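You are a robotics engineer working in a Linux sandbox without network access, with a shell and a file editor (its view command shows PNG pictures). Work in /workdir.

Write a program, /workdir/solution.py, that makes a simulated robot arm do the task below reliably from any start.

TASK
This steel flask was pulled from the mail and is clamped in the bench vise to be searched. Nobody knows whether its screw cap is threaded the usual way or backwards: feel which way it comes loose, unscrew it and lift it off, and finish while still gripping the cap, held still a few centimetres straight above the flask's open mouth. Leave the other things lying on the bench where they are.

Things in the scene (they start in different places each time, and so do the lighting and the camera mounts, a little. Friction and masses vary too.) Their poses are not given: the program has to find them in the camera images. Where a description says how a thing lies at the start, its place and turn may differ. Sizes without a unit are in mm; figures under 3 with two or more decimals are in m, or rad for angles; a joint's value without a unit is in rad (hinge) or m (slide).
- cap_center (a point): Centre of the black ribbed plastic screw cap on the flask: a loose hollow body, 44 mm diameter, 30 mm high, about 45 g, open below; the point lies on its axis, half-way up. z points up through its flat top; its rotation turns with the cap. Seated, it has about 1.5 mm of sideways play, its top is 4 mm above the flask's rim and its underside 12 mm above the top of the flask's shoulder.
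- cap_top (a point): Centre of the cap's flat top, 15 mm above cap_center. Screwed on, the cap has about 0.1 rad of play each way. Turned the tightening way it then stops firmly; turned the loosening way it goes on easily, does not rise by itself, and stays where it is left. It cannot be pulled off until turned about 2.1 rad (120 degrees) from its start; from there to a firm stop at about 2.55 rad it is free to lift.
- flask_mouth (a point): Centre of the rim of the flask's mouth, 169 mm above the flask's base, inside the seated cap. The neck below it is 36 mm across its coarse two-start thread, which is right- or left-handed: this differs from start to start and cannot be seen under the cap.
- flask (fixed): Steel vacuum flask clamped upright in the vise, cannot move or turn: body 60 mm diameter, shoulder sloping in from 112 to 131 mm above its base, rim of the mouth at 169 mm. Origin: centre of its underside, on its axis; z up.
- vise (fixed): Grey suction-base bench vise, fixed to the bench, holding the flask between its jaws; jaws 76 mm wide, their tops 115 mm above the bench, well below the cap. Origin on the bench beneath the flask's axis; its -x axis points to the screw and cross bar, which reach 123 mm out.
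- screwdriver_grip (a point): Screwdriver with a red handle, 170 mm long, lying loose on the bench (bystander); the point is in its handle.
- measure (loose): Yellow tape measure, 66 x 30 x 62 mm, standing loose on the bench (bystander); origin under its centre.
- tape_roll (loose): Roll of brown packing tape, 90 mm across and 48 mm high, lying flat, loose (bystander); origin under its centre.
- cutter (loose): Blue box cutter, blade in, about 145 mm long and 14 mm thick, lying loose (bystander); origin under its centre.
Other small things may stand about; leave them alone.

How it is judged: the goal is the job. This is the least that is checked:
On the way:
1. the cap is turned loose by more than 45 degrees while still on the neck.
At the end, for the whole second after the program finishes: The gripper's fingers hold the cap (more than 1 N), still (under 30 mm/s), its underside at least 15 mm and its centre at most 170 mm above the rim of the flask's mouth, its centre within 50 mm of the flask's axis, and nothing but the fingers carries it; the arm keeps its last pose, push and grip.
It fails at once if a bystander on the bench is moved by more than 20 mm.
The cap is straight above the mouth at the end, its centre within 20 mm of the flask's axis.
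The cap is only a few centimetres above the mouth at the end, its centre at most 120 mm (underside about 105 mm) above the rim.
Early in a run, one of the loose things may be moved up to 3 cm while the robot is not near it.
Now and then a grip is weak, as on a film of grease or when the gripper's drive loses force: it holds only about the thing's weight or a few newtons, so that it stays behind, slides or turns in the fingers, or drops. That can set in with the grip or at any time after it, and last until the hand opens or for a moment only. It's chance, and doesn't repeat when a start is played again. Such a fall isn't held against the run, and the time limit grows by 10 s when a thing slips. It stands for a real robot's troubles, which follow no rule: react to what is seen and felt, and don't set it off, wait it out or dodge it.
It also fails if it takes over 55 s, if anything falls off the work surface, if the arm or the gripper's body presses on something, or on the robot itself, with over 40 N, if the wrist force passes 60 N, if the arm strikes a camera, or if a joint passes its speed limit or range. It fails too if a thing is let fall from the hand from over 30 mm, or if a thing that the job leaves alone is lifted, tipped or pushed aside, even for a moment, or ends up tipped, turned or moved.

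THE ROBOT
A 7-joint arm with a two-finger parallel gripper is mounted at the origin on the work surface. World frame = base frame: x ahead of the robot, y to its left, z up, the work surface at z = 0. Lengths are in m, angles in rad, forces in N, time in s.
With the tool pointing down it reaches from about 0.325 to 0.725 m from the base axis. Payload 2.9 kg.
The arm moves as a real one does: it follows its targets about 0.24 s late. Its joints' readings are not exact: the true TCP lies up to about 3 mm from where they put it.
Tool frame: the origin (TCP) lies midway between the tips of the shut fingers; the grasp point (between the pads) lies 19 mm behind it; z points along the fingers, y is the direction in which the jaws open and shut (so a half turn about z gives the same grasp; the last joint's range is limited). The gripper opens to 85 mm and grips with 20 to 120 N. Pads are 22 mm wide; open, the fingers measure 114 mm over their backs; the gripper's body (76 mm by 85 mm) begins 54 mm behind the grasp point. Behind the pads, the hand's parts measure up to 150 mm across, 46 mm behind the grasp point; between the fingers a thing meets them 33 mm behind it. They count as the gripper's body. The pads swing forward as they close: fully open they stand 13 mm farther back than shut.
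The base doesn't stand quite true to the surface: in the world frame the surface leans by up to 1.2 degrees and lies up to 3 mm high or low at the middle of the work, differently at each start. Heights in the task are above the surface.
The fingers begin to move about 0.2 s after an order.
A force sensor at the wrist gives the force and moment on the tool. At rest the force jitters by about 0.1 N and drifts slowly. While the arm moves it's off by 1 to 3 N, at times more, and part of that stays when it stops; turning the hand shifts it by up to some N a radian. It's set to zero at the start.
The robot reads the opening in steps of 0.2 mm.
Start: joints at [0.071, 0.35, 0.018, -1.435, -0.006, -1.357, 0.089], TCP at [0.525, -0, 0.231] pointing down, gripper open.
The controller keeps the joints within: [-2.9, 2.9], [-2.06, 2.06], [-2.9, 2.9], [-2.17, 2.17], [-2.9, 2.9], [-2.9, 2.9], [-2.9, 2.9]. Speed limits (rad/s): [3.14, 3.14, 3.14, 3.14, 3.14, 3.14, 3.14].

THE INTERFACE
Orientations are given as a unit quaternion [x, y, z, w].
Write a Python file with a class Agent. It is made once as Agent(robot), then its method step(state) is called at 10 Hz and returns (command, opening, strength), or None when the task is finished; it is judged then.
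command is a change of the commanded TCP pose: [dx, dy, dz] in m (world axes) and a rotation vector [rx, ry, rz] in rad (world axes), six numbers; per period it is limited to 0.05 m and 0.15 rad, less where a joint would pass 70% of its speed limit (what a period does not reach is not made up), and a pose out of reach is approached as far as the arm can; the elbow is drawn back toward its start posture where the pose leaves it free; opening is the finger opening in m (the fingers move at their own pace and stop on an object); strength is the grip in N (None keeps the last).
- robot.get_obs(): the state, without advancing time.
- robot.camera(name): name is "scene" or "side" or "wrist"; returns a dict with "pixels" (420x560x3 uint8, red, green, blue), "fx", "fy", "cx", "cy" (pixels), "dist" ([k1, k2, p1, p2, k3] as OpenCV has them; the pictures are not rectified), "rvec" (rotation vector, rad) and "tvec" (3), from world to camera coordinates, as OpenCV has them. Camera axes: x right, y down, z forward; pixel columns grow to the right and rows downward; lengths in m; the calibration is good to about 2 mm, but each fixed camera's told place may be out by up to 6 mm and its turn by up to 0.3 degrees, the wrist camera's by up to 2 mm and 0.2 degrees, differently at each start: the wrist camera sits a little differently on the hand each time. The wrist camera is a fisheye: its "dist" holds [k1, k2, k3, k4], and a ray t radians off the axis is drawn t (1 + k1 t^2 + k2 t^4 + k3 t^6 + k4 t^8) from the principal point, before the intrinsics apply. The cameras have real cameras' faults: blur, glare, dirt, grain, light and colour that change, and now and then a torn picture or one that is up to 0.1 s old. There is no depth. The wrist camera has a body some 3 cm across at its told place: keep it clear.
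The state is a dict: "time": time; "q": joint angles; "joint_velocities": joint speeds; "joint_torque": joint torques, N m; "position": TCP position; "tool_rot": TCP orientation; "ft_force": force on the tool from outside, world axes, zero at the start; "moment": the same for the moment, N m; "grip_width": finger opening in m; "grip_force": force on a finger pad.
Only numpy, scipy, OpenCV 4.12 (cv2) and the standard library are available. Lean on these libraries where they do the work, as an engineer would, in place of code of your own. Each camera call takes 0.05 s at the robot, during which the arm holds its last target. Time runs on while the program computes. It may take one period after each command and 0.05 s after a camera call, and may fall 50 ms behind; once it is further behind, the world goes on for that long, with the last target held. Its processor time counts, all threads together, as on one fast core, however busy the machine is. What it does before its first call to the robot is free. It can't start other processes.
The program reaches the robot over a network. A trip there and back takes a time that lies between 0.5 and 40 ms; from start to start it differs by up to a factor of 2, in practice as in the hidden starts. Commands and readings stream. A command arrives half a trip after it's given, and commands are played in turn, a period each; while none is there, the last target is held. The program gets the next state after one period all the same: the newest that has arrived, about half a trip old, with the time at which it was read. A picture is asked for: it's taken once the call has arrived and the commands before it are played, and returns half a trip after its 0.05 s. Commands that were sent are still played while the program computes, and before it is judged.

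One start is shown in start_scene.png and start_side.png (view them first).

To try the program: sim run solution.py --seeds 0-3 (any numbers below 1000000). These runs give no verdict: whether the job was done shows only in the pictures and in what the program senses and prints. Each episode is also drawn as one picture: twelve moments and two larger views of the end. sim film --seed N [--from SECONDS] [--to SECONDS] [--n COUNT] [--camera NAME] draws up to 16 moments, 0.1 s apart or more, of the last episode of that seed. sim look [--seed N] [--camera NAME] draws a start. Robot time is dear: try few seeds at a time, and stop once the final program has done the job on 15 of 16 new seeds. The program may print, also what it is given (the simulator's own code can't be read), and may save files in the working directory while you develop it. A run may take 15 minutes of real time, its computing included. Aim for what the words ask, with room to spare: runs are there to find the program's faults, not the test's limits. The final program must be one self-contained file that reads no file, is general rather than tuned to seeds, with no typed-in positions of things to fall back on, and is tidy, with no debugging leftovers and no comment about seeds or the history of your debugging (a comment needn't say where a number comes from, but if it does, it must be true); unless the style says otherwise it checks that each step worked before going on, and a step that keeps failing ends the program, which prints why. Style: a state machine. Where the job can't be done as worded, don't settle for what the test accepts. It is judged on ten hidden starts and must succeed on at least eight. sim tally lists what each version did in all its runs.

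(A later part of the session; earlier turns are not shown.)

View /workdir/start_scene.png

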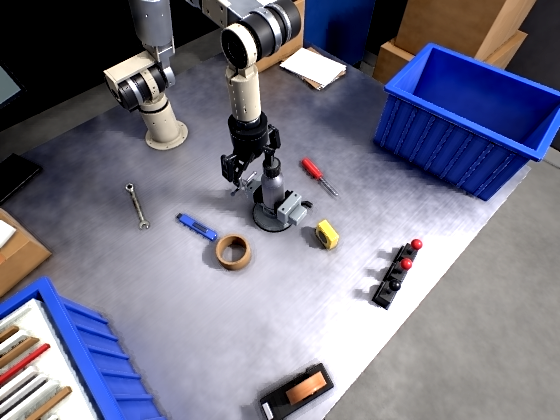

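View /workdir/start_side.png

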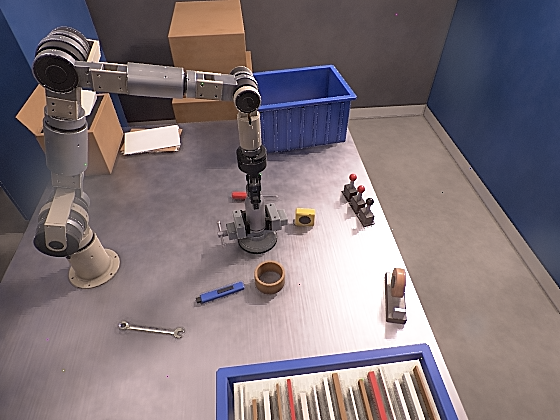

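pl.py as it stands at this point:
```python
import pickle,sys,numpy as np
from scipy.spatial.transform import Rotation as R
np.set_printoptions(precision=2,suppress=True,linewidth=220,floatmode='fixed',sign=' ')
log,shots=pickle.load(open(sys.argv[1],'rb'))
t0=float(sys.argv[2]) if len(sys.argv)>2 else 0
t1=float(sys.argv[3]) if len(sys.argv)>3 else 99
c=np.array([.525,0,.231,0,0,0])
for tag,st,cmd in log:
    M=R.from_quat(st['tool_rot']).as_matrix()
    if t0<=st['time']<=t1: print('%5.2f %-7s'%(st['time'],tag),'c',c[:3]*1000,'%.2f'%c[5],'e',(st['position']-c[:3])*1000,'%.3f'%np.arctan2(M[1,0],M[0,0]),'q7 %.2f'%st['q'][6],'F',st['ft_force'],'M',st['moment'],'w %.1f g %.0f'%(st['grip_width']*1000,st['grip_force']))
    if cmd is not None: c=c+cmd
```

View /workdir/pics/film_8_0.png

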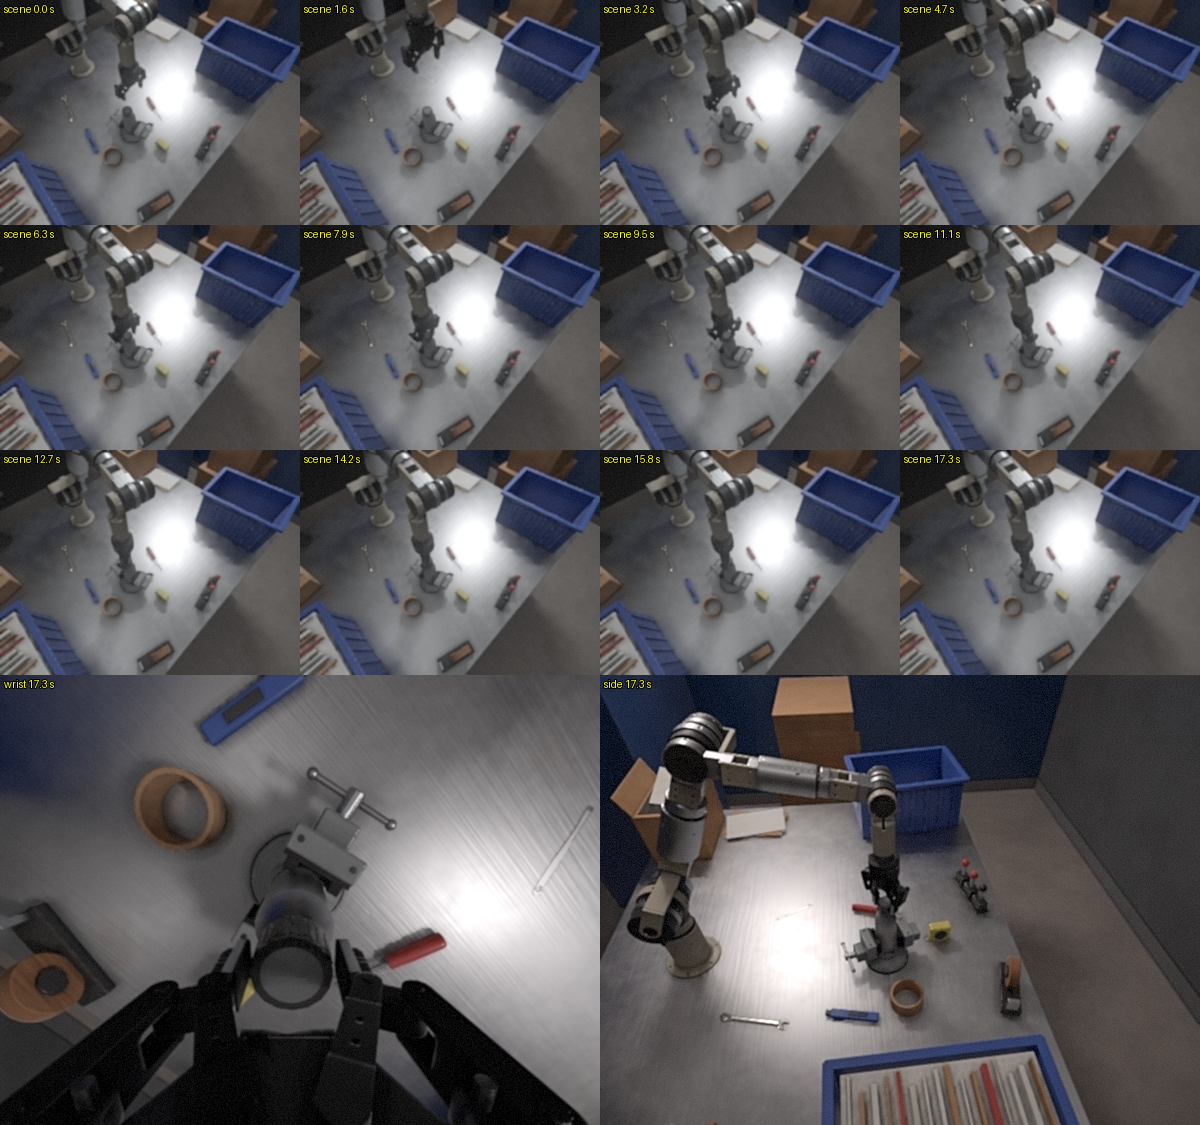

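```bash
cd /workdir; cat > solution.py <<'E'
"""Unscrew the cap of a clamped flask, whichever way it is threaded, and hold it above the mouth.

The wrist camera finds the cap by the grey disc on its top. The hand grips it from above and
turns: a firm stop met early is the tightening way, one met late is the end of the thread, and
just short of that the cap lifts off. If the grip slips, the cap is set down and gripped anew.
"""
from enum import Enum, auto

import cv2
import numpy as np
from scipy.ndimage import gaussian_filter1d
from scipy.optimize import least_squares
from scipy.spatial.transform import Rotation

# The cap (m)
CAP_RADIUS = 0.022
DISC_RADIUS = 0.0165            # the grey disc on its top, as measured in wrist pictures
CAP_OVERLAP = 0.026             # seated, its underside is this far below the flask's rim
TOP_HEIGHTS = (0.17, 0.28)      # where its top can be, for any flask that the vise's jaws reach

# Looking (m)
SURVEY_RISE = 0.17
SURVEY_SHIFTS = ((0, 0), (0, 0.1), (0, -0.1), (0.07, 0), (-0.07, 0))
HOVER_HEIGHT = TOP_HEIGHTS[1] + 0.01
MIN_EDGE_SHARE = 0.65           # share of the disc's edge that must fit a circle

# Gripping and lifting (m, N)
OPEN_WIDTH = 0.085
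GRIP_STRENGTH = 40.0
GRIP_DEPTH = 0.028              # TCP below the cap's top
TRIAL_LIFT = 0.012              # leaves the cap on the neck
CLEARANCE = 0.034               # the cap's underside above the rim at the end
MAX_SLIDE = 0.012               # how far the cap may have slid in the fingers and still be safe
CONTACT_FORCE = 12.0
ABORT_FORCE = 40.0
YIELD_DEADBAND = 3.5
YIELD_GAIN = 0.00004            # m per N and period
YIELD_RANGE = 0.006

# Turning (rad, N m; steps are per period)
STOP_TORQUE = 0.35
PROBE_TURN = 0.35               # the tightening stop comes before this
LOOSE_TURN = 1.9                # a stop met before this is not the end of the thread
BRAKE_TURN = 2.35               # the end of the thread comes soon after this
WRIST_TRAVEL = 2.83             # each way from the middle of the last joint's range
EASE_TURN = 0.22                # from the end stop back to the middle of the free stretch
SLOW_TURN, SEARCH_TURN, FAST_TURN, MAX_TURN = 0.025, 0.05, 0.08, 0.14

MAX_TRIES = 4                   # setbacks of one kind that end the program


class WristView:
    """One wrist picture, in which the disc on the cap's top is looked for."""

    def __init__(self, shot):
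        self.pixels = shot["pixels"]
        self.rvec = np.asarray(shot["rvec"], float)
        self.tvec = np.asarray(shot["tvec"], float)
        self.dist = np.asarray(shot["dist"], float)
        self.matrix = np.array([[shot["fx"], 0, shot["cx"]], [0, shot["fy"], shot["cy"]], [0, 0, 1.0]])
        self.eye = -Rotation.from_rotvec(self.rvec).inv().apply(self.tvec)
        gray = cv2.cvtColor(self.pixels, cv2.COLOR_RGB2GRAY)
        self.log_gray = np.log(gray.astype(np.float32) + 8.0)

    def find_cap(self, centre, reach, heights):
        """Centre of the cap's top within about `reach` of `centre` and `heights`, or None."""
        fits = [self.fit_disc(guess) for guess in self.disc_candidates(centre, reach, heights)]
        share, top = max(fits, key=lambda fit: fit[0], default=(0.0, None))
        return top if share >= MIN_EDGE_SHARE else None

    def sample(self, image, x, y, z):
        """Values of `image` at the points (x, y) of the level plane z, and which are in view."""
        points = np.dstack([x, y, np.full_like(x, z)]).reshape(1, -1, 3)
        uv = cv2.fisheye.projectPoints(points, self.rvec, self.tvec, self.matrix, self.dist)[0]
        uv = uv.reshape(*x.shape, 2).astype(np.float32)
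        inside = ((uv >= 0) & (uv <= np.array(image.shape[1::-1]) - 1)).all(axis=2)
        return cv2.remap(image, uv, None, cv2.INTER_LINEAR, borderMode=cv2.BORDER_REPLICATE), inside

    def at_true_size(self, xy, z, radius):
        """Centre of the disc that looks like a circle of `radius` round `xy` in the plane z."""
        return self.eye + (np.array([*xy, z]) - self.eye) * DISC_RADIUS / radius

    def disc_candidates(self, centre, reach, heights):
        """Rough centres of the likeliest bright, level discs, from a ring filter on the gradients."""
        cell = 0.0015
        z = np.mean(heights)
        axis = np.arange(-reach, reach, cell)
        x, y = np.meshgrid(centre[0] + axis, centre[1] + axis)
        plane, inside = self.sample(cv2.GaussianBlur(self.log_gray, (0, 0), 0.8), x, y, z)
        gx, gy = (cv2.Sobel(plane, -1, i, 1 - i, scale=1 / 8) for i in (1, 0))
        weight = inside / (np.hypot(gx, gy) + np.float32(0.015))
        gx, gy = gx * weight, gy * weight

        low, high = (DISC_RADIUS * (self.eye[2] - z) / (self.eye[2] - h) / cell for h in heights)
        radii = np.arange(low, high + 0.5, 0.6)
        kx, ky = np.meshgrid(*[np.arange(-int(high) - 3, int(high) + 4)] * 2)
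        distance = np.hypot(kx, ky) + 1e-9
        scores = []
        for radius in radii:
            ring = np.exp(-0.5 * ((distance - radius) / 0.6) ** 2)
            ring /= -ring.sum() * distance
            scores.append(cv2.filter2D(gx, -1, ring * kx) + cv2.filter2D(gy, -1, ring * ky))
        scores = np.array(scores)
        best = scores.max(axis=0)
        rows, cols = np.nonzero((best == cv2.dilate(best, np.ones((9, 9)))) & (best > 0.3))
        order = np.argsort(-best[rows, cols])[:4]
        return [self.at_true_size((x[r, c], y[r, c]), z, radii[scores[:, r, c].argmax()] * cell)
                for r, c in zip(rows[order], cols[order])]

    def fit_disc(self, centre):
        """Fit the disc's edge near `centre`. Returns the share of it that fits, and its centre."""
        angles = np.linspace(0, 2 * np.pi, 90, endpoint=False)
        cos, sin = np.cos(angles), np.sin(angles)

        def along_rays(image, radii):
            return self.sample(image, centre[0] + np.outer(cos, radii),
                               centre[1] + np.outer(sin, radii), centre[2])

        for span in (0.003, 0.0015):
            radii = DISC_RADIUS + np.linspace(-span, span, 41)
            rays, inside = along_rays(self.log_gray, radii)
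            slope = gaussian_filter1d(rays, 0.0004 / (radii[1] - radii[0]), order=1, mode="nearest")
            edge = slope.argmin(axis=1)
            seen = inside.all(axis=1) & (edge > 0) & (edge < len(radii) - 1)
            if seen.mean() < 0.35:
                return 0.0, centre
            ex, ey = (radii[edge] * cos)[seen], (radii[edge] * sin)[seen]
            fit = least_squares(lambda p: 1000 * (np.hypot(ex - p[0], ey - p[1]) - p[2]),
                                [0, 0, DISC_RADIUS], loss="cauchy", f_scale=0.25, x_scale=0.001)
            centre = self.at_true_size(centre[:2] + fit.x[:2], centre[2], fit.x[2])

        # The ring round the disc is darker and of the same hue, unlike the tape round a roll's hole.
        colours, _ = along_rays(self.pixels, [0.8 * DISC_RADIUS, (DISC_RADIUS + CAP_RADIUS) / 2])
        disc, ring = np.median(colours, axis=0) + 8.0
        if disc.mean() < 1.04 * ring.mean() or np.ptp(np.log(ring / disc)) > 0.2:
            return 0.0, centre
        return np.sum(np.abs(fit.fun) < 0.45) / len(angles), centre


class Phase(Enum):
    """The states. Each but the last has a method of its name in Agent."""
    RISE = auto()
    SURVEY = auto()
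    HOVER = auto()
    DESCEND = auto()
    GRIP = auto()
    TURN = auto()
    EASE = auto()
    TRY_LIFT = auto()
    RESEAT = auto()
    LIFT = auto()
    HOLD = auto()
    SET_DOWN = auto()
    RELEASE = auto()
    END = auto()


class Agent:
    """Each period the current phase's method moves the commanded pose and may name the next phase."""

    def __init__(self, robot):
        self.robot = robot
        self.state = robot.get_obs()
        self.phase = Phase.RISE
        self.ticks = 0                      # periods in this phase
        self.rest = 0                       # periods for which the command has been at its goal
        self.setbacks = {}

        self.target = self.position         # commanded TCP position
        self.yaw = 0.0                      # commanded turn about the vertical since the start
        self.opening = OPEN_WIDTH
        self.lookout = self.position + [0, 0, SURVEY_RISE]
        self.start_yaw = self.heading()
        self.yaw_off_bearing = self.state["q"][6] - np.arctan2(self.target[1], self.target[0])
        self.force_zero = np.zeros(3)
        self.torque_zero = 0.0

        self.viewpoint = 0                  # index into SURVEY_SHIFTS
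        self.cap = None                     # the cap's top, as last seen before a grip
        self.seat = None                    # the cap's top, as it stood on the flask at first
        self.grip_point = None              # commanded position and yaw at which the hand closed
        self.grip_yaw = 0.0
        self.grips = 0
        self.cap_in_hand = GRIP_DEPTH       # the cap's top above the TCP when the hand closed
        self.slide = 0.0                    # how far it has sunk in the fingers since
        self.hold_slide = None              # the slide in the previous picture of the final check

        self.way = 1                        # +1: turning anticlockwise, seen from above
        self.way_known = False
        self.swept = 0.0                    # hand's turn that way: the cap can't have turned more
        self.stop_yaw = 0.0
        self.loose = False

    def step(self, state):
        self.state = state
        target, yaw = self.target.copy(), self.yaw
        self.ticks += 1
        following = getattr(self, self.phase.name.lower())()
        if following is Phase.END:
            return None
        if following is not None:
            self.phase, self.ticks, self.rest = following, 0, 0
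        return [*(self.target - target), 0.0, 0.0, self.yaw - yaw], self.opening, GRIP_STRENGTH

    # Sensing

    @property
    def position(self):
        return np.array(self.state["position"], float)

    @property
    def force(self):
        return np.asarray(self.state["ft_force"]) - self.force_zero

    def heading(self):
        x_axis = Rotation.from_quat(self.state["tool_rot"]).apply([1, 0, 0])
        return np.arctan2(x_axis[1], x_axis[0])

    def felt_yaw(self):
        """The hand's actual turn, which lags the commanded one."""
        return self.yaw + (self.heading() - self.start_yaw - self.yaw + np.pi) % (2 * np.pi) - np.pi

    def cap_between_fingers(self):
        return abs(self.state["grip_width"] - 2 * CAP_RADIUS) < 0.005

    def grip_is_firm(self):
        return self.cap_between_fingers() and self.state["grip_force"] > 0.4 * GRIP_STRENGTH

    def look(self, centre, reach, heights):
        """The cap's top as the wrist camera sees it, or None. A bad picture is taken again."""
        for _ in range(2):
            top = WristView(self.robot.camera("wrist")).find_cap(centre, reach, heights)
            if top is not None:
                return top
        return None

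    def look_between_fingers(self):
        """The cap's top relative to the TCP, or None."""
        tcp = self.position
        top = self.look(tcp, 0.05, (tcp[2] - 0.005, tcp[2] + GRIP_DEPTH + 0.012))
        return None if top is None else top - tcp

    def measure_slide(self):
        """Update how far the cap has sunk in the fingers. If it can't be seen, the last value stays."""
        offset = self.look_between_fingers()
        if offset is not None:
            self.slide = self.cap_in_hand - offset[2]

    # Moving

    def move(self, goal=None, speed=0.025, yaw=None, turn=MAX_TURN, settle=0):
        """One period's step to a position and a yaw. True from `settle` periods after arriving."""
        shift = np.zeros(3) if goal is None else goal - self.target
        swing = 0.0 if yaw is None else yaw - self.yaw
        distance = np.linalg.norm(shift)
        self.target = self.target + shift * speed / max(distance, speed)
        self.yaw += np.clip(swing, -turn, turn)
        self.rest = self.rest + 1 if distance <= speed and abs(swing) <= turn else 0
        return self.rest > settle

    def move_to_height(self, z, speed, settle=0):
        return self.move(np.array([*self.target[:2], z]), speed, settle=settle)

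    def give_way(self, axes=3):
        """Yield to the force along the first `axes` world axes, so that the cap doesn't bind."""
        excess = self.force - np.clip(self.force, -YIELD_DEADBAND, YIELD_DEADBAND)
        moved = np.clip(self.target + YIELD_GAIN * excess,
                        self.grip_point - YIELD_RANGE, self.grip_point + YIELD_RANGE)
        self.target[:axes] = moved[:axes]

    def setback(self, reason, following):
        """Go on to `following` to try again, unless this has gone wrong too often."""
        self.setbacks[reason] = self.setbacks.get(reason, 0) + 1
        if self.setbacks[reason] >= MAX_TRIES:
            return self.give_up(f"{reason}, {MAX_TRIES} times")
        print(f"{self.state['time']:.1f} s: {reason}; trying again")
        return following

    def give_up(self, reason):
        print(f"{self.state['time']:.1f} s: giving up: {reason}")
        return Phase.END

    def reverse(self):
        self.way, self.swept = -self.way, 0.0

    # Phases

    def rise(self):
        """Go straight up for a view of the bench."""
        if not self.move(self.lookout, 0.03, settle=7):
            return None
        self.target, self.lookout = self.position, self.position    # at rest, the arm is on target
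        return Phase.SURVEY

    def survey(self):
        """Look for the cap from one viewpoint after another."""
        if self.viewpoint == len(SURVEY_SHIFTS):
            return self.give_up("the cap is nowhere to be seen on the flask")
        goal = self.lookout + [*SURVEY_SHIFTS[self.viewpoint], 0]
        if not self.move(goal, settle=7 if self.viewpoint else 0):
            return None
        self.viewpoint += 1
        self.cap = self.look(self.position + [0.04, 0, 0], 0.27, TOP_HEIGHTS)
        return Phase.SURVEY if self.cap is None else Phase.HOVER

    def hover(self):
        """Stand above the cap, the last joint in the middle of its range, and look again."""
        yaw = np.arctan2(self.cap[1], self.cap[0]) + self.yaw_off_bearing
        if not self.move(np.array([*self.cap[:2], HOVER_HEIGHT]), yaw=yaw, settle=6):
            return None
        top = self.look(self.cap, 0.06, TOP_HEIGHTS)
        if top is None:
            return self.setback("the cap is not below the hand", Phase.SURVEY)
        self.cap = top
        self.force_zero = np.array(self.state["ft_force"], float)
        return Phase.DESCEND

    def descend(self):
        """Lower the open fingers round the cap and check that it is midway between them."""
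        if np.linalg.norm(self.force) > CONTACT_FORCE:
            return self.setback("the hand touched something on its way down", Phase.HOVER)
        if not self.move(self.cap - [0, 0, GRIP_DEPTH], 0.01, settle=5):
            return None
        offset = self.look_between_fingers()
        if offset is not None:
            self.cap = self.position + offset
            if np.linalg.norm(offset[:2]) > 0.003 or abs(offset[2] - GRIP_DEPTH) > 0.004:
                return self.setback("the cap is off the middle of the hand", Phase.DESCEND)
        if self.seat is None:
            self.seat = self.cap
        self.cap_in_hand, self.slide = self.cap[2] - self.position[2], 0.0
        self.grip_point, self.grip_yaw = self.target.copy(), self.yaw
        self.force_zero = np.array(self.state["ft_force"], float)
        self.torque_zero = self.state["moment"][2]
        self.opening = 0.0
        self.grips += 1
        return Phase.GRIP

    def grip(self):
        """Close on the cap."""
        self.give_way()
        self.rest = self.rest + 1 if self.grip_is_firm() else 0
        if self.rest >= 3:
            return Phase.TRY_LIFT if self.loose else Phase.TURN
        if self.ticks > 15:
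            return self.setback("the fingers got no firm grip", Phase.RELEASE)
        return None

    def turn(self):
        """Turn until a firm stop is felt, and tell from the angle which of the two it is."""
        if not self.grip_is_firm():
            return self.setback("the grip gave way while turning", Phase.RELEASE)
        if np.linalg.norm(self.force) > ABORT_FORCE:
            return self.setback("the cap binds", Phase.RELEASE)
        self.give_way()

        if -self.way * (self.state["moment"][2] - self.torque_zero) > STOP_TORQUE:
            self.stop_yaw = self.felt_yaw()
            self.move(yaw=self.stop_yaw)
            if self.way_known or self.swept > LOOSE_TURN:
                return Phase.EASE
            self.reverse()
            self.way_known = True
            return Phase.TURN

        before = self.yaw
        spent = self.move(yaw=self.grip_yaw + self.way * WRIST_TRAVEL, turn=self.turn_step(), settle=4)
        self.swept += abs(self.yaw - before)
        return self.setback("no stop was felt, so the fingers slip", Phase.RELEASE) if spent else None

    def turn_step(self):
        """Slow where a stop is due. After a new grip it could come anywhere."""
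        if self.grips > 1:
            return SEARCH_TURN if abs(self.yaw - self.grip_yaw) > PROBE_TURN else SLOW_TURN
        probing = self.swept < PROBE_TURN and not self.way_known
        return SLOW_TURN if probing or self.swept > BRAKE_TURN else FAST_TURN

    def ease(self):
        """Turn back from the end stop into the stretch where the cap is free."""
        self.give_way()
        if not self.move(yaw=self.stop_yaw - self.way * EASE_TURN, settle=5):
            return None
        self.loose = True
        return Phase.TRY_LIFT

    def try_lift(self):
        """Lift a little, and check by force and by sight that the cap comes along."""
        if not self.grip_is_firm():
            return self.setback("the grip gave way while lifting", Phase.SET_DOWN)
        if -self.force[2] > CONTACT_FORCE:
            self.loose = False
            if not self.way_known:
                self.reverse()
            return self.setback("the thread still holds the cap", Phase.RESEAT)
        self.give_way(axes=2)
        if not self.move_to_height(self.grip_point[2] + TRIAL_LIFT, 0.002, settle=3):
            return None
        self.measure_slide()
        if self.slide > TRIAL_LIFT / 3:
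            return self.setback("the cap stayed behind", Phase.SET_DOWN)
        return Phase.LIFT

    def reseat(self):
        """Take the pull off a cap that is still held, to turn it again."""
        self.give_way(axes=2)
        return Phase.TURN if self.move_to_height(self.grip_point[2], 0.004, settle=3) else None

    def lift(self):
        """Raise the cap off the neck to its final height."""
        if not self.grip_is_firm():
            return self.setback("the grip gave way while lifting", Phase.SET_DOWN)
        if -self.force[2] > 2 * CONTACT_FORCE:
            return self.setback("the cap snagged on the neck", Phase.SET_DOWN)
        self.give_way(axes=2)
        top = self.seat[2] + CAP_OVERLAP + CLEARANCE
        self.hold_slide = None
        arrived = self.move_to_height(top - self.cap_in_hand + self.slide, 0.006, settle=4)
        return Phase.HOLD if arrived else None

    def hold(self):
        """Check that the cap is gripped, at rest in the fingers and well clear of the rim."""
        if not self.grip_is_firm():
            return self.setback("the grip gave way above the flask", Phase.SET_DOWN)
        if self.ticks % 2 == 0:
            return None
        self.measure_slide()
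        if self.slide > MAX_SLIDE or self.ticks > 10:
            return self.setback("the cap slides in the fingers", Phase.SET_DOWN)
        previous, self.hold_slide = self.hold_slide, self.slide
        if previous is None or abs(self.slide - previous) > 0.0008:
            return None
        clearance = self.position[2] + self.cap_in_hand - self.slide - self.seat[2] - CAP_OVERLAP
        if clearance < CLEARANCE - 0.006:
            return self.setback("the cap hangs too low", Phase.LIFT)
        print(f"{self.state['time']:.1f} s: the cap came loose {'anti' if self.way > 0 else ''}clockwise"
              f" and is held {1000 * clearance:.0f} mm above the rim")
        return Phase.END

    def set_down(self):
        """Lower the cap back on to the neck, if it is still in the fingers."""
        if not self.cap_between_fingers() or self.force[2] > CONTACT_FORCE / 2:
            return Phase.RELEASE
        self.give_way(axes=2)
        arrived = self.move_to_height(self.grip_point[2] + self.slide, 0.004, settle=3)
        return Phase.RELEASE if arrived else None

    def release(self):
        """Stop, and open the hand, ready to grip anew."""
        self.opening = OPEN_WIDTH
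        if self.ticks == 1:
            self.move(self.position, yaw=self.felt_yaw())
        if self.state["grip_width"] > OPEN_WIDTH - 0.01:
            return Phase.HOVER
        return self.give_up("the hand doesn't open") if self.ticks > 25 else None
E
cat > wrap.txt <<'E'

import pickle as _pk, time as _tm
_A=Agent
class _R:
    def __init__(s,r): s.r=r; s.shots=[]; s.a=None
    def get_obs(s): return s.r.get_obs()
    def camera(s,n):
        c=s.r.camera(n); s.shots.append((s.a.phase.name,s.a.state,c)); return c
class Agent(_A):
    def __init__(s,r):
        s.rr=_R(r); super().__init__(s.rr); s.rr.a=s; s.log=[]; s.tr=[]; s.mem={}
    def step(s,st):
        ph=s.phase.name
        if not s.tr or s.tr[-1][0]!=ph: s.tr.append((ph,round(st['time'],1)))
        o=super().step(st)
        if o is not None: o=inject(s,st,o)
        s.log.append((ph,st,None if o is None else np.array(o[0])))
        if o is None:
            n='/workdir/data/r%d.pkl'%(_tm.time()*100%1e7)
            print(' '.join('%s@%.1f'%t for t in s.tr))
            print(n,'seat',np.round(s.seat,4) if s.seat is not None else None,'slide %.4f'%s.slide,'maxMz %.2f'%max(abs(l[1]['moment'][2]) for l in s.log),'q7 %.2f'%max(abs(l[1]['q'][6]) for l in s.log),'shots',len(s.rr.shots),'dxy',np.round(st['position'][:2]-s.seat[:2],4) if s.seat is not None else None)
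            _pk.dump((s.log,s.rr.shots),open(n,'wb'))
        return o
def inject(s,st,o): return o
E
cat solution.py wrap.txt > dev.py; sim run dev.py --seeds 0-5
```

```text
seed 0: ran (7.56 s, 0.09 s of it while the program computed)
  peaks (forces smoothed over 0.04 s; joint_speed as a share of its limit): {'wrist_N': 1.31, 'joint_speed': 0.25}
  printed:
    4.1 s: the cap is off the middle of the hand; trying again
    4.8 s: the cap is off the middle of the hand; trying again
    5.5 s: the cap is off the middle of the hand; trying again
    6.2 s: giving up: the cap is off the middle of the hand, 4 times
    RISE@0.0 SURVEY@1.3 HOVER@1.6 DESCEND@2.8
    /workdir/data/r1439360.pkl seat None slide 0.0000 maxMz 0.01 q7 0.10 shots 6 dxy None
seed 1: ran (7.76 s, 0.08 s of it while the program computed)
  peaks (forces smoothed over 0.04 s; joint_speed as a share of its limit): {'wrist_N': 2.17, 'joint_speed': 0.25}
  printed:
    4.3 s: the cap is off the middle of the hand; trying again
    5.0 s: the cap is off the middle of the hand; trying again
    5.7 s: the cap is off the middle of the hand; trying again
    6.4 s: giving up: the cap is off the middle of the hand, 4 times
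    RISE@0.0 SURVEY@1.3 HOVER@1.6 DESCEND@3.0
    /workdir/data/r1439420.pkl seat None slide 0.0000 maxMz 0.01 q7 0.10 shots 6 dxy None
seed 2: ran (7.47 s, 0.1 s of it while the program computed)
  peaks (forces smoothed over 0.04 s; joint_speed as a share of its limit): {'wrist_N': 2.38, 'joint_speed': 0.25}
  printed:
    4.0 s: the cap is off the middle of the hand; trying again
    4.7 s: the cap is off the middle of the hand; trying again
    5.4 s: the cap is off the middle of the hand; trying again
    6.1 s: giving up: the cap is off the middle of the hand, 4 times
    RISE@0.0 SURVEY@1.3 HOVER@1.6 DESCEND@2.8
    /workdir/data/r1439372.pkl seat None slide 0.0000 maxMz 0.01 q7 0.10 shots 6 dxy None
seed 3: ran (21.37 s, 0.09 s of it while the program computed)
  peaks (forces smoothed over 0.04 s; joint_speed as a share of its limit): {'wrist_N': 16.11, 'joint_speed': 0.43}
  printed:
    7.9 s: the grip gave way while turning; trying again
    20.0 s: the cap came loose clockwise and is held 34 mm above the rim
    RISE@0.0 SURVEY@1.3 HOVER@1.6 DESCEND@2.9 GRIP@4.4 TURN@5.2 RELEASE@8.0 HOVER@8.6 DESCEND@10.1 GRIP@11.7 TURN@12.5 EASE@16.8 TRY_LIFT@17.5 LIFT@18.4 HOLD@19.7
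    /workdir/data/r1442866.pkl seat [ 0.5061 -0.0728  0.2291] slide -0.0008 maxMz 1.27 q7 1.62 shots 8 dxy [-0.0008 -0.0015]
seed 4: ran (23.08 s, 0.07 s of it while the program computed)
  peaks (forces smoothed over 0.04 s; joint_speed as a share of its limit): {'wrist_N': 13.59, 'joint_speed': 0.25}
  printed:
    4.1 s: the cap is off the middle of the hand; trying again
    5.8 s: the grip gave way while turning; trying again
    8.9 s: the cap is off the middle of the hand; trying again
    21.7 s: the cap came loose clockwise and is held 36 mm above the rim
    RISE@0.0 SURVEY@1.3 HOVER@1.5 DESCEND@2.8 GRIP@5.0 TURN@5.8 RELEASE@5.9 HOVER@6.5 DESCEND@7.6 GRIP@9.7 TURN@10.5 EASE@18.5 TRY_LIFT@19.2 LIFT@20.2 HOLD@21.4
    /workdir/data/r1444714.pkl seat [0.6062 0.0066 0.2326] slide -0.0029 maxMz 1.61 q7 2.52 shots 10 dxy [-0.0003 -0.0002]
seed 5: ran (7.73 s, 0.07 s of it while the program computed)
  peaks (forces smoothed over 0.04 s; joint_speed as a share of its limit): {'wrist_N': 1.32, 'joint_speed': 0.25}
  printed:
    4.3 s: the cap is off the middle of the hand; trying again
    5.0 s: the cap is off the middle of the hand; trying again
    5.7 s: the cap is off the middle of the hand; trying again
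    6.3 s: giving up: the cap is off the middle of the hand, 4 times
    RISE@0.0 SURVEY@1.3 HOVER@1.5 DESCEND@3.0
    /workdir/data/r1440894.pkl seat None slide 0.0000 maxMz 0.02 q7 0.10 shots 6 dxy None
seed 0 drawn, picture: /workdir/pics/film_14_0.png
seed 1 drawn, picture: /workdir/pics/film_14_1.png
seed 2 drawn, picture: /workdir/pics/film_14_2.png
seed 3 drawn, picture: /workdir/pics/film_14_3.png
seed 4 drawn, picture: /workdir/pics/film_14_4.png
seed 5 drawn, picture: /workdir/pics/film_14_5.png
6 run
```

```bash
cd /workdir; cat > shots.py <<'E'
import pickle,sys,numpy as np,cv2
from solution import *
np.set_printoptions(precision=4,suppress=True,linewidth=200)
T=[]
for f in sys.argv[1:]:
    log,shots=pickle.load(open(f,'rb'));print(f)
    for ph,st,c in shots:
        v=WristView(c);p=st['position']
        a=(p+[.04,0,0],.27,TOP_HEIGHTS) if ph=='SURVEY' else (p,.06,TOP_HEIGHTS) if ph=='HOVER' else (p,.05,(p[2]-.005,p[2]+.04))
        fits=sorted([v.fit_disc(g) for g in v.disc_candidates(*a)],key=lambda o:-o[0]) or [(0,p)]
        print('%5.2f'%st['time'],ph,p,'%.2f'%fits[0][0],fits[0][1],fits[0][1]-p,'2nd %.2f'%(fits[1][0] if len(fits)>1 else 0),'eye',v.eye-p)
        im=c['pixels'][...,::-1].copy();cv2.putText(im,'%s %.1f'%(ph,st['time']),(5,25),0,.8,(0,255,255),2);T.append(cv2.resize(im,(420,315)))
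T=T[-16:]
while len(T)%4:T.append(T[0]*0)
cv2.imwrite('m.png',np.vstack([np.hstack(T[i:i+4]) for i in range(0,len(T),4)]))
E
python3 shots.py data/r1439360.pkl data/r1439420.pkl data/r1444714.pkl; python3 pl.py data/r1439360.pkl 1 5; python3 pl.py data/r1444714.pkl 5 6.6;python3 pl.py data/r1442866.pkl 7.4 8.4
```

```text
data/r1439360.pkl
 1.29 SURVEY [0.5251 0.0003 0.4008] 1.00 [ 0.5704 -0.065   0.2322] [ 0.0453 -0.0653 -0.1686] 2nd 0.51 eye [ 0.076  -0.0047  0.1425]
 2.67 HOVER [ 0.5695 -0.0688  0.2947] 1.00 [ 0.5706 -0.0647  0.2355] [ 0.001   0.004  -0.0592] 2nd 0.46 eye [ 0.0758 -0.0059  0.1423]
 4.14 DESCEND [ 0.5699 -0.0691  0.2115] 1.00 [ 0.5705 -0.0652  0.236 ] [0.0005 0.0039 0.0246] 2nd 0.49 eye [ 0.0758 -0.0069  0.1423]
 4.83 DESCEND [ 0.5699 -0.0688  0.2104] 1.00 [ 0.5705 -0.0652  0.236 ] [0.0005 0.0036 0.0256] 2nd 0.43 eye [ 0.0759 -0.0071  0.1424]
 5.50 DESCEND [ 0.5701 -0.0696  0.2103] 1.00 [ 0.5704 -0.0652  0.236 ] [0.0003 0.0044 0.0256] 2nd 0.49 eye [ 0.0759 -0.007   0.1425]
 6.17 DESCEND [ 0.5697 -0.0695  0.2099] 1.00 [ 0.5705 -0.0652  0.236 ] [0.0008 0.0043 0.0261] 2nd 0.41 eye [ 0.0761 -0.007   0.1424]
data/r1439420.pkl
 1.29 SURVEY [0.5248 0.0002 0.4005] 1.00 [0.5607 0.1318 0.2332] [ 0.0359  0.1317 -0.1673] 2nd 0.42 eye [ 0.0762 -0.0046  0.1426]
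 2.85 HOVER [0.5632 0.1296 0.2965] 1.00 [0.5594 0.1305 0.2342] [-0.0038  0.0009 -0.0624] 2nd 0.46 eye [0.0735 0.0194 0.1424]
 4.33 DESCEND [0.5619 0.1285 0.2128] 1.00 [0.5596 0.1302 0.235 ] [-0.0023  0.0017  0.0221] 2nd 0.43 eye [0.0737 0.0194 0.1422]
 5.00 DESCEND [0.5615 0.1281 0.2114] 1.00 [0.5595 0.1302 0.2349] [-0.002   0.0021  0.0235] 2nd 0.46 eye [0.0738 0.0195 0.1424]
 5.68 DESCEND [0.5618 0.1281 0.2121] 1.00 [0.5595 0.1302 0.2349] [-0.0022  0.0021  0.0228] 2nd 0.39 eye [0.0738 0.0194 0.1424]
 6.37 DESCEND [0.5619 0.1282 0.2122] 1.00 [0.5595 0.1302 0.2349] [-0.0024  0.002   0.0226] 2nd 0.41 eye [0.0737 0.0194 0.1424]
data/r1444714.pkl
 1.29 SURVEY [ 0.525  -0.      0.4008] 1.00 [0.6084 0.0071 0.2331] [ 0.0835  0.0071 -0.1677] 2nd 0.59 eye [ 0.0761 -0.0046  0.1425]
 2.63 HOVER [0.607  0.0066 0.2934] 1.00 [0.6072 0.0069 0.2329] [ 0.0002  0.0003 -0.0606] 2nd 0.42 eye [0.0765 0.0033 0.1421]
 4.12 DESCEND [0.6074 0.0067 0.2091] 1.00 [0.6062 0.0066 0.2326] [-0.0012 -0.0001  0.0235] 2nd 0.42 eye [0.0761 0.0032 0.1422]
 4.80 DESCEND [0.6064 0.0063 0.2064] 1.00 [0.6062 0.0066 0.2326] [-0.0002  0.0003  0.0262] 2nd 0.41 eye [0.0764 0.0031 0.1423]
 7.38 HOVER [0.6061 0.0067 0.2913] 1.00 [0.6067 0.007  0.233 ] [ 0.0005  0.0003 -0.0583] 2nd 0.39 eye [0.0762 0.0029 0.1426]
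 8.87 DESCEND [0.6069 0.0068 0.2093] 1.00 [0.6057 0.0067 0.2326] [-0.0012 -0.0001  0.0233] 2nd 0.49 eye [0.0761 0.0031 0.1422]
 9.54 DESCEND [0.6058 0.0065 0.2064] 1.00 [0.6056 0.0067 0.2326] [-0.0002  0.0002  0.0262] 2nd 0.39 eye [0.0764 0.0031 0.1423]
20.02 TRY_LIFT [0.6054 0.0066 0.216 ] 0.99 [0.6043 0.0051 0.2455] [-0.0011 -0.0015  0.0295] 2nd 0.57 eye [-0.0489 -0.0585  0.143 ]
21.41 HOLD [0.6058 0.0064 0.2649] 1.00 [0.6047 0.0049 0.2936] [-0.0011 -0.0015  0.0287] 2nd 0.43 eye [-0.0489 -0.0584  0.1421]
21.69 HOLD [0.6058 0.0064 0.2657] 1.00 [0.6047 0.0049 0.2948] [-0.0011 -0.0015  0.0291] 2nd 0.44 eye [-0.0489 -0.0584  0.1425]
 1.09 RISE    c [ 525.00    0.00  401.00] 0.00 e [ 0.37  1.06 -1.56] 0.002 q7 0.10 F [-0.09 -0.18 -0.02] M [-0.02  0.01 -0.00] w 85.0 g 0
 1.19 RISE    c [ 525.00    0.00  401.00] 0.00 e [ 0.18  0.58 -0.61] 0.001 q7 0.10 F [-0.00 -0.23 -0.11] M [-0.02  0.00 -0.00] w 85.0 g 0
 1.29 SURVEY  c [524.49  -3.82 402.94] 0.00 e [ 0.59  4.07 -2.11] 0.000 q7 0.10 F [-0.10 -0.30 -0.11] M [-0.02  0.00  0.00] w 85.0 g 0
 1.57 HOVER   c [524.49  -3.82 402.94] 0.00 e [ 0.16  0.83 -0.31] -0.001 q7 0.10 F [-0.18 -0.18 -0.09] M [-0.02  0.01  0.00] w 85.0 g 0
 1.67 HOVER   c [532.79 -15.86 382.67] -0.03 e [-8.20 12.37 20.20] -0.001 q7 0.10 F [ 0.20 -0.03 -0.10] M [-0.01 -0.00 -0.00] w 85.0 g 0
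 1.77 HOVER   c [541.09 -27.90 362.39] -0.03 e [-15.28  22.56  38.76] -0.004 q7 0.10 F [-0.61  1.08  0.34] M [ 0.01  0.03 -0.00] w 85.0 g 0
 1.87 HOVER   c [549.40 -39.95 342.12] -0.03 e [-17.66  27.94  47.56] -0.014 q7 0.09 F [ 0.30 -0.01  0.29] M [ 0.01  0.02  0.01] w 85.0 g 0
 1.97 HOVER   c [557.70 -51.99 321.85] -0.03 e [-19.25  29.67  51.68] -0.022 q7 0.08 F [ 0.68 -0.76 -0.04] M [-0.00  0.02  0.00] w 85.0 g 0
 2.07 HOVER   c [566.00 -64.03 301.57] -0.03 e [-19.85  30.36  53.79] -0.026 q7 0.06 F [ 0.12 -0.67 -0.29] M [-0.01  0.02 -0.00] w 85.0 g 0
 2.17 HOVER   c [569.70 -69.39 292.55] -0.03 e [-15.51  24.23  43.49] -0.028 q7 0.04 F [-0.39 -0.17 -0.59] M [-0.01 -0.00 -0.00] w 85.0 g 0
 2.27 HOVER   c [569.70 -69.39 292.55] -0.03 e [-8.64 13.46 25.71] -0.029 q7 0.03 F [ 0.05  0.15  0.02] M [-0.03 -0.01 -0.00] w 85.0 g 0
 2.37 HOVER   c [569.70 -69.39 292.55] -0.03 e [-3.51  4.94 13.36] -0.033 q7 0.01 F [-0.20 -0.29 -1.00] M [-0.02 -0.01  0.01] w 85.0 g 0
 2.47 HOVER   c [569.70 -69.39 292.55] -0.03 e [-1.76 -1.70  6.81] -0.038 q7 0.01 F [ 0.16 -0.77 -0.36] M [-0.07 -0.01 -0.00] w 85.0 g 0
 2.57 HOVER   c [569.70 -69.39 292.55] -0.03 e [-0.79 -1.77  3.66] -0.036 q7 0.00 F [ 0.11 -0.33 -0.10] M [-0.02 -0.00  0.00] w 85.0 g 0
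 2.67 HOVER   c [569.70 -69.39 292.55] -0.03 e [-0.15  0.60  2.14] -0.031 q7 0.00 F [ 0.04 -0.28 -0.25] M [-0.02  0.00 -0.00] w 85.0 g 0
 2.84 DESCEND c [569.70 -69.39 292.55] -0.03 e [ 0.05  1.55  1.04] -0.028 q7 0.00 F [-0.04 -0.52 -0.05] M [-0.03  0.01  0.00] w 85.0 g 0
 2.94 DESCEND c [569.72 -69.36 282.55] -0.03 e [  0.03   0.95  10.65] -0.029 q7 0.00 F [ 0.24 -0.12  0.03] M [-0.02  0.00  0.00] w 85.0 g 0
 3.04 DESCEND c [569.74 -69.33 272.55] -0.03 e [  0.17   0.84  18.42] -0.029 q7 0.00 F [ 0.04 -0.12  0.59] M [-0.01 -0.00 -0.00] w 85.0 g 0
 3.14 DESCEND c [569.77 -69.30 262.55] -0.03 e [  0.17   0.47  22.55] -0.030 q7 0.00 F [-0.00 -0.31  0.18] M [-0.03  0.01 -0.00] w 85.0 g 0
 3.24 DESCEND c [569.79 -69.27 252.55] -0.03 e [  0.28   0.61  24.43] -0.029 q7 0.00 F [ 0.30 -0.46  0.33] M [-0.01  0.01  0.00] w 85.0 g 0
 3.34 DESCEND c [569.81 -69.24 242.55] -0.03 e [  0.43   0.88  25.29] -0.029 q7 0.00 F [ 0.18 -0.48 -0.30] M [ 0.00  0.01  0.00] w 85.0 g 0
 3.44 DESCEND c [569.83 -69.21 232.55] -0.03 e [ 0.27 -0.03 25.75] -0.031 q7 0.00 F [-0.18 -0.32  0.48] M [-0.02  0.01 -0.00] w 85.0 g 0
 3.54 DESCEND c [569.85 -69.17 222.55] -0.03 e [ 0.11 -0.93 26.01] -0.032 q7 0.00 F [ 0.32 -0.45 -0.98] M [-0.02  0.00  0.00] w 85.0 g 0
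 3.64 DESCEND c [569.88 -69.14 212.55] -0.03 e [ 0.10 -0.95 26.14] -0.032 q7 0.00 F [-0.53 -0.34 -0.93] M [-0.02  0.00 -0.00] w 85.0 g 0
 3.74 DESCEND c [569.88 -69.14 210.01] -0.03 e [ 0.12 -0.66 18.76] -0.032 q7 0.00 F [-0.12 -0.48 -0.30] M [-0.01  0.01 -0.00] w 85.0 g 0
 3.84 DESCEND c [569.88 -69.14 210.01] -0.03 e [ 0.00 -0.32 10.32] -0.031 q7 0.00 F [ 0.37 -0.04 -0.10] M [-0.02  0.01  0.00] w 85.0 g 0
 3.94 DESCEND c [569.88 -69.14 210.01] -0.03 e [-0.01 -0.13  5.20] -0.031 q7 0.00 F [-0.26  0.18 -0.69] M [-0.01  0.01  0.00] w 85.0 g 0
 4.04 DESCEND c [569.88 -69.14 210.01] -0.03 e [ 0.04 -0.01  2.66] -0.031 q7 0.00 F [-0.04 -0.02  0.09] M [-0.01  0.01 -0.00] w 85.0 g 0
 4.14 DESCEND c [569.88 -69.14 210.01] -0.03 e [ 0.03  0.00  1.45] -0.031 q7 0.00 F [-0.01 -0.42 -0.18] M [-0.01  0.00 -0.00] w 85.0 g 0
 4.33 DESCEND c [569.88 -69.14 210.01] -0.03 e [-0.03  0.03  0.63] -0.031 q7 0.00 F [ 0.01 -0.06 -0.14] M [-0.02 -0.00 -0.00] w 85.0 g 0
 4.42 DESCEND c [569.78 -69.61 210.57] -0.03 e [ 0.03  0.51 -0.09] -0.031 q7 0.00 F [-0.02 -0.07 -0.13] M [-0.01 -0.00 -0.00] w 85.0 g 0
 4.53 DESCEND c [569.78 -69.61 210.57] -0.03 e [ 0.01  0.49 -0.10] -0.031 q7 0.00 F [ 0.05 -0.03 -0.11] M [-0.02 -0.01 -0.00] w 85.0 g 0
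 4.62 DESCEND c [569.78 -69.61 210.57] -0.03 e [ 0.01  0.50 -0.11] -0.031 q7 0.00 F [ 0.02 -0.17 -0.12] M [-0.01  0.00 -0.00] w 85.0 g 0
 4.72 DESCEND c [569.78 -69.61 210.57] -0.03 e [ 0.07  0.67 -0.15] -0.031 q7 0.00 F [ 0.10 -0.03 -0.10] M [-0.01 -0.00 -0.00] w 85.0 g 0
 4.83 DESCEND c [569.78 -69.61 210.57] -0.03 e [ 0.16  0.79 -0.19] -0.031 q7 0.00 F [ 0.00 -0.11 -0.17] M [-0.01  0.00 -0.00] w 85.0 g 0
 5.00 DESCEND c [569.78 -69.61 210.57] -0.03 e [ 0.22  0.67 -0.25] -0.031 q7 0.00 F [ 0.02 -0.16 -0.06] M [-0.02  0.00  0.00] w 85.0 g 0
 5.08 GRIP    c [ 606.30    6.31  207.15] 0.10 e [-0.04 -0.07 -0.90] 0.101 q7 0.01 F [ 0.20  0.11 -0.03] M [ 0.01 -0.00  0.00] w 85.0 g 0
 5.18 GRIP    c [ 606.30    6.31  207.15] 0.10 e [-0.04 -0.10 -0.91] 0.101 q7 0.01 F [ 0.20  0.05 -0.04] M [ 0.00 -0.01 -0.00] w 76.1 g 0
 5.28 GRIP    c [ 606.30    6.31  207.15] 0.10 e [-0.05 -0.12 -0.91] 0.101 q7 0.01 F [ 0.18  0.04  0.07] M [-0.00 -0.00  0.00] w 62.3 g 0
 5.38 GRIP    c [ 606.30    6.31  207.15] 0.10 e [-0.05 -0.15 -0.90] 0.101 q7 0.01 F [ 0.15  0.07  0.05] M [ 0.01 -0.00  0.00] w 47.2 g 0
 5.48 GRIP    c [ 606.30    6.31  207.15] 0.10 e [-0.09  0.06 -0.64] 0.102 q7 0.01 F [ 0.62 -0.27  0.43] M [-0.02 -0.04  0.00] w 43.3 g 41
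 5.58 GRIP    c [ 606.30    6.31  207.15] 0.10 e [-0.39  0.06 -0.64] 0.102 q7 0.01 F [ 0.27 -0.06  1.86] M [-0.01  0.00 -0.00] w 43.3 g 41
 5.68 GRIP    c [ 606.30    6.31  207.15] 0.10 e [-0.44  0.11 -0.72] 0.102 q7 0.01 F [ 0.52  0.04 -0.05] M [ 0.01 -0.02  0.01] w 43.7 g 21
 5.78 TURN    c [ 606.30    6.31  207.15] 0.10 e [-0.50  0.14 -0.63] 0.102 q7 0.01 F [ 0.09  0.03 -0.10] M [ 0.01  0.00 -0.00] w 43.9 g 2
 5.88 RELEASE c [ 606.30    6.31  207.15] 0.10 e [-0.30  0.16 -0.16] 0.102 q7 0.01 F [ 0.02 -0.05 -0.07] M [ 0.01  0.00  0.00] w 43.9 g 1
 5.98 RELEASE c [ 606.12    6.22  209.53] 0.10 e [-0.02  0.26 -2.32] 0.102 q7 0.01 F [ 0.17 -0.05 -0.04] M [ 0.00  0.00  0.00] w 43.9 g 1
 6.08 RELEASE c [ 606.12    6.22  209.53] 0.10 e [-0.01  0.26 -2.02] 0.102 q7 0.01 F [ 0.15  0.03 -0.11] M [ 0.01  0.00  0.00] w 43.9 g 1
 6.18 RELEASE c [ 606.12    6.22  209.53] 0.10 e [ 0.01  0.25 -1.57] 0.103 q7 0.01 F [ 0.12 -0.03  0.07] M [ 0.01  0.00  0.00] w 53.4 g 0
 6.28 RELEASE c [ 606.12    6.22  209.53] 0.10 e [-0.32  0.23 -1.33] 0.103 q7 0.01 F [-0.32 -0.15 -0.02] M [-0.00  0.01  0.01] w 67.9 g 0
 6.38 RELEASE c [ 606.12    6.22  209.53] 0.10 e [-0.80  0.17 -1.22] 0.103 q7 0.01 F [ 0.25 -0.27  0.04] M [-0.01 -0.00  0.00] w 81.3 g 0
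 6.48 HOVER   c [ 606.12    6.22  209.53] 0.10 e [-1.07  0.13 -1.18] 0.103 q7 0.01 F [ 0.00 -0.17  0.02] M [-0.01  0.00 -0.00] w 85.0 g 0
 6.58 HOVER   c [ 606.17    6.25  234.53] 0.10 e [ -1.21   0.27 -25.98] 0.103 q7 0.01 F [ 0.06  0.23 -0.51] M [ 0.01 -0.00  0.00] w 85.0 g 0
 7.43 TURN    c [505.60 -74.78 204.00] -0.87 e [-0.99  1.09 -2.93] -0.640 q7 0.55 F [ 1.89  0.99 -1.30] M [ 0.22 -0.31  0.01] w 43.2 g 41
 7.53 TURN    c [505.60 -74.78 204.00] -0.95 e [-0.94  1.01 -2.90] -0.720 q7 0.63 F [ 2.76  0.45 -1.02] M [ 0.19 -0.33  0.01] w 43.2 g 41
 7.63 TURN    c [505.60 -74.78 204.00] -1.03 e [-0.95  0.89 -2.89] -0.801 q7 0.71 F [ 1.84  0.95 -0.96] M [ 0.16 -0.32  0.01] w 43.2 g 41
 7.73 TURN    c [505.60 -74.78 204.00] -1.11 e [-1.03  0.99 -2.93] -0.881 q7 0.79 F [ 1.61  0.49 -0.62] M [ 0.23 -0.29  0.00] w 43.2 g 41
 7.83 TURN    c [505.60 -74.78 204.00] -1.19 e [-1.04  1.08 -2.95] -0.960 q7 0.86 F [ 1.69  0.02 -0.64] M [ 0.21 -0.28  0.00] w 43.7 g 22
 7.93 TURN    c [505.60 -74.78 204.00] -1.27 e [-0.98  0.90 -2.82] -1.043 q7 0.94 F [ 0.95  0.90  0.27] M [ 0.18 -0.28 -0.01] w 44.3 g 2
 8.03 RELEASE c [505.60 -74.78 204.00] -1.27 e [-0.94  0.84 -2.49] -1.120 q7 1.02 F [ 0.81  0.59 -0.17] M [ 0.22 -0.22 -0.00] w 43.2 g 42
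 8.13 RELEASE c [504.11 -76.30 201.75] -1.13 e [ 0.54  2.41 -0.32] -1.183 q7 1.08 F [ 0.75  0.19  1.06] M [ 0.22 -0.22  0.01] w 43.2 g 42
 8.23 RELEASE c [504.11 -76.30 201.75] -1.13 e [ 0.58  2.25 -0.32] -1.197 q7 1.09 F [ 1.34  1.22  0.96] M [ 0.31 -0.31  0.01] w 43.2 g 42
 8.33 RELEASE c [504.11 -76.30 201.75] -1.13 e [ 0.56  1.69 -0.95] -1.175 q7 1.07 F [ 0.13 -0.49 -0.62] M [-0.00 -0.01 -0.01] w 51.3 g 0
```

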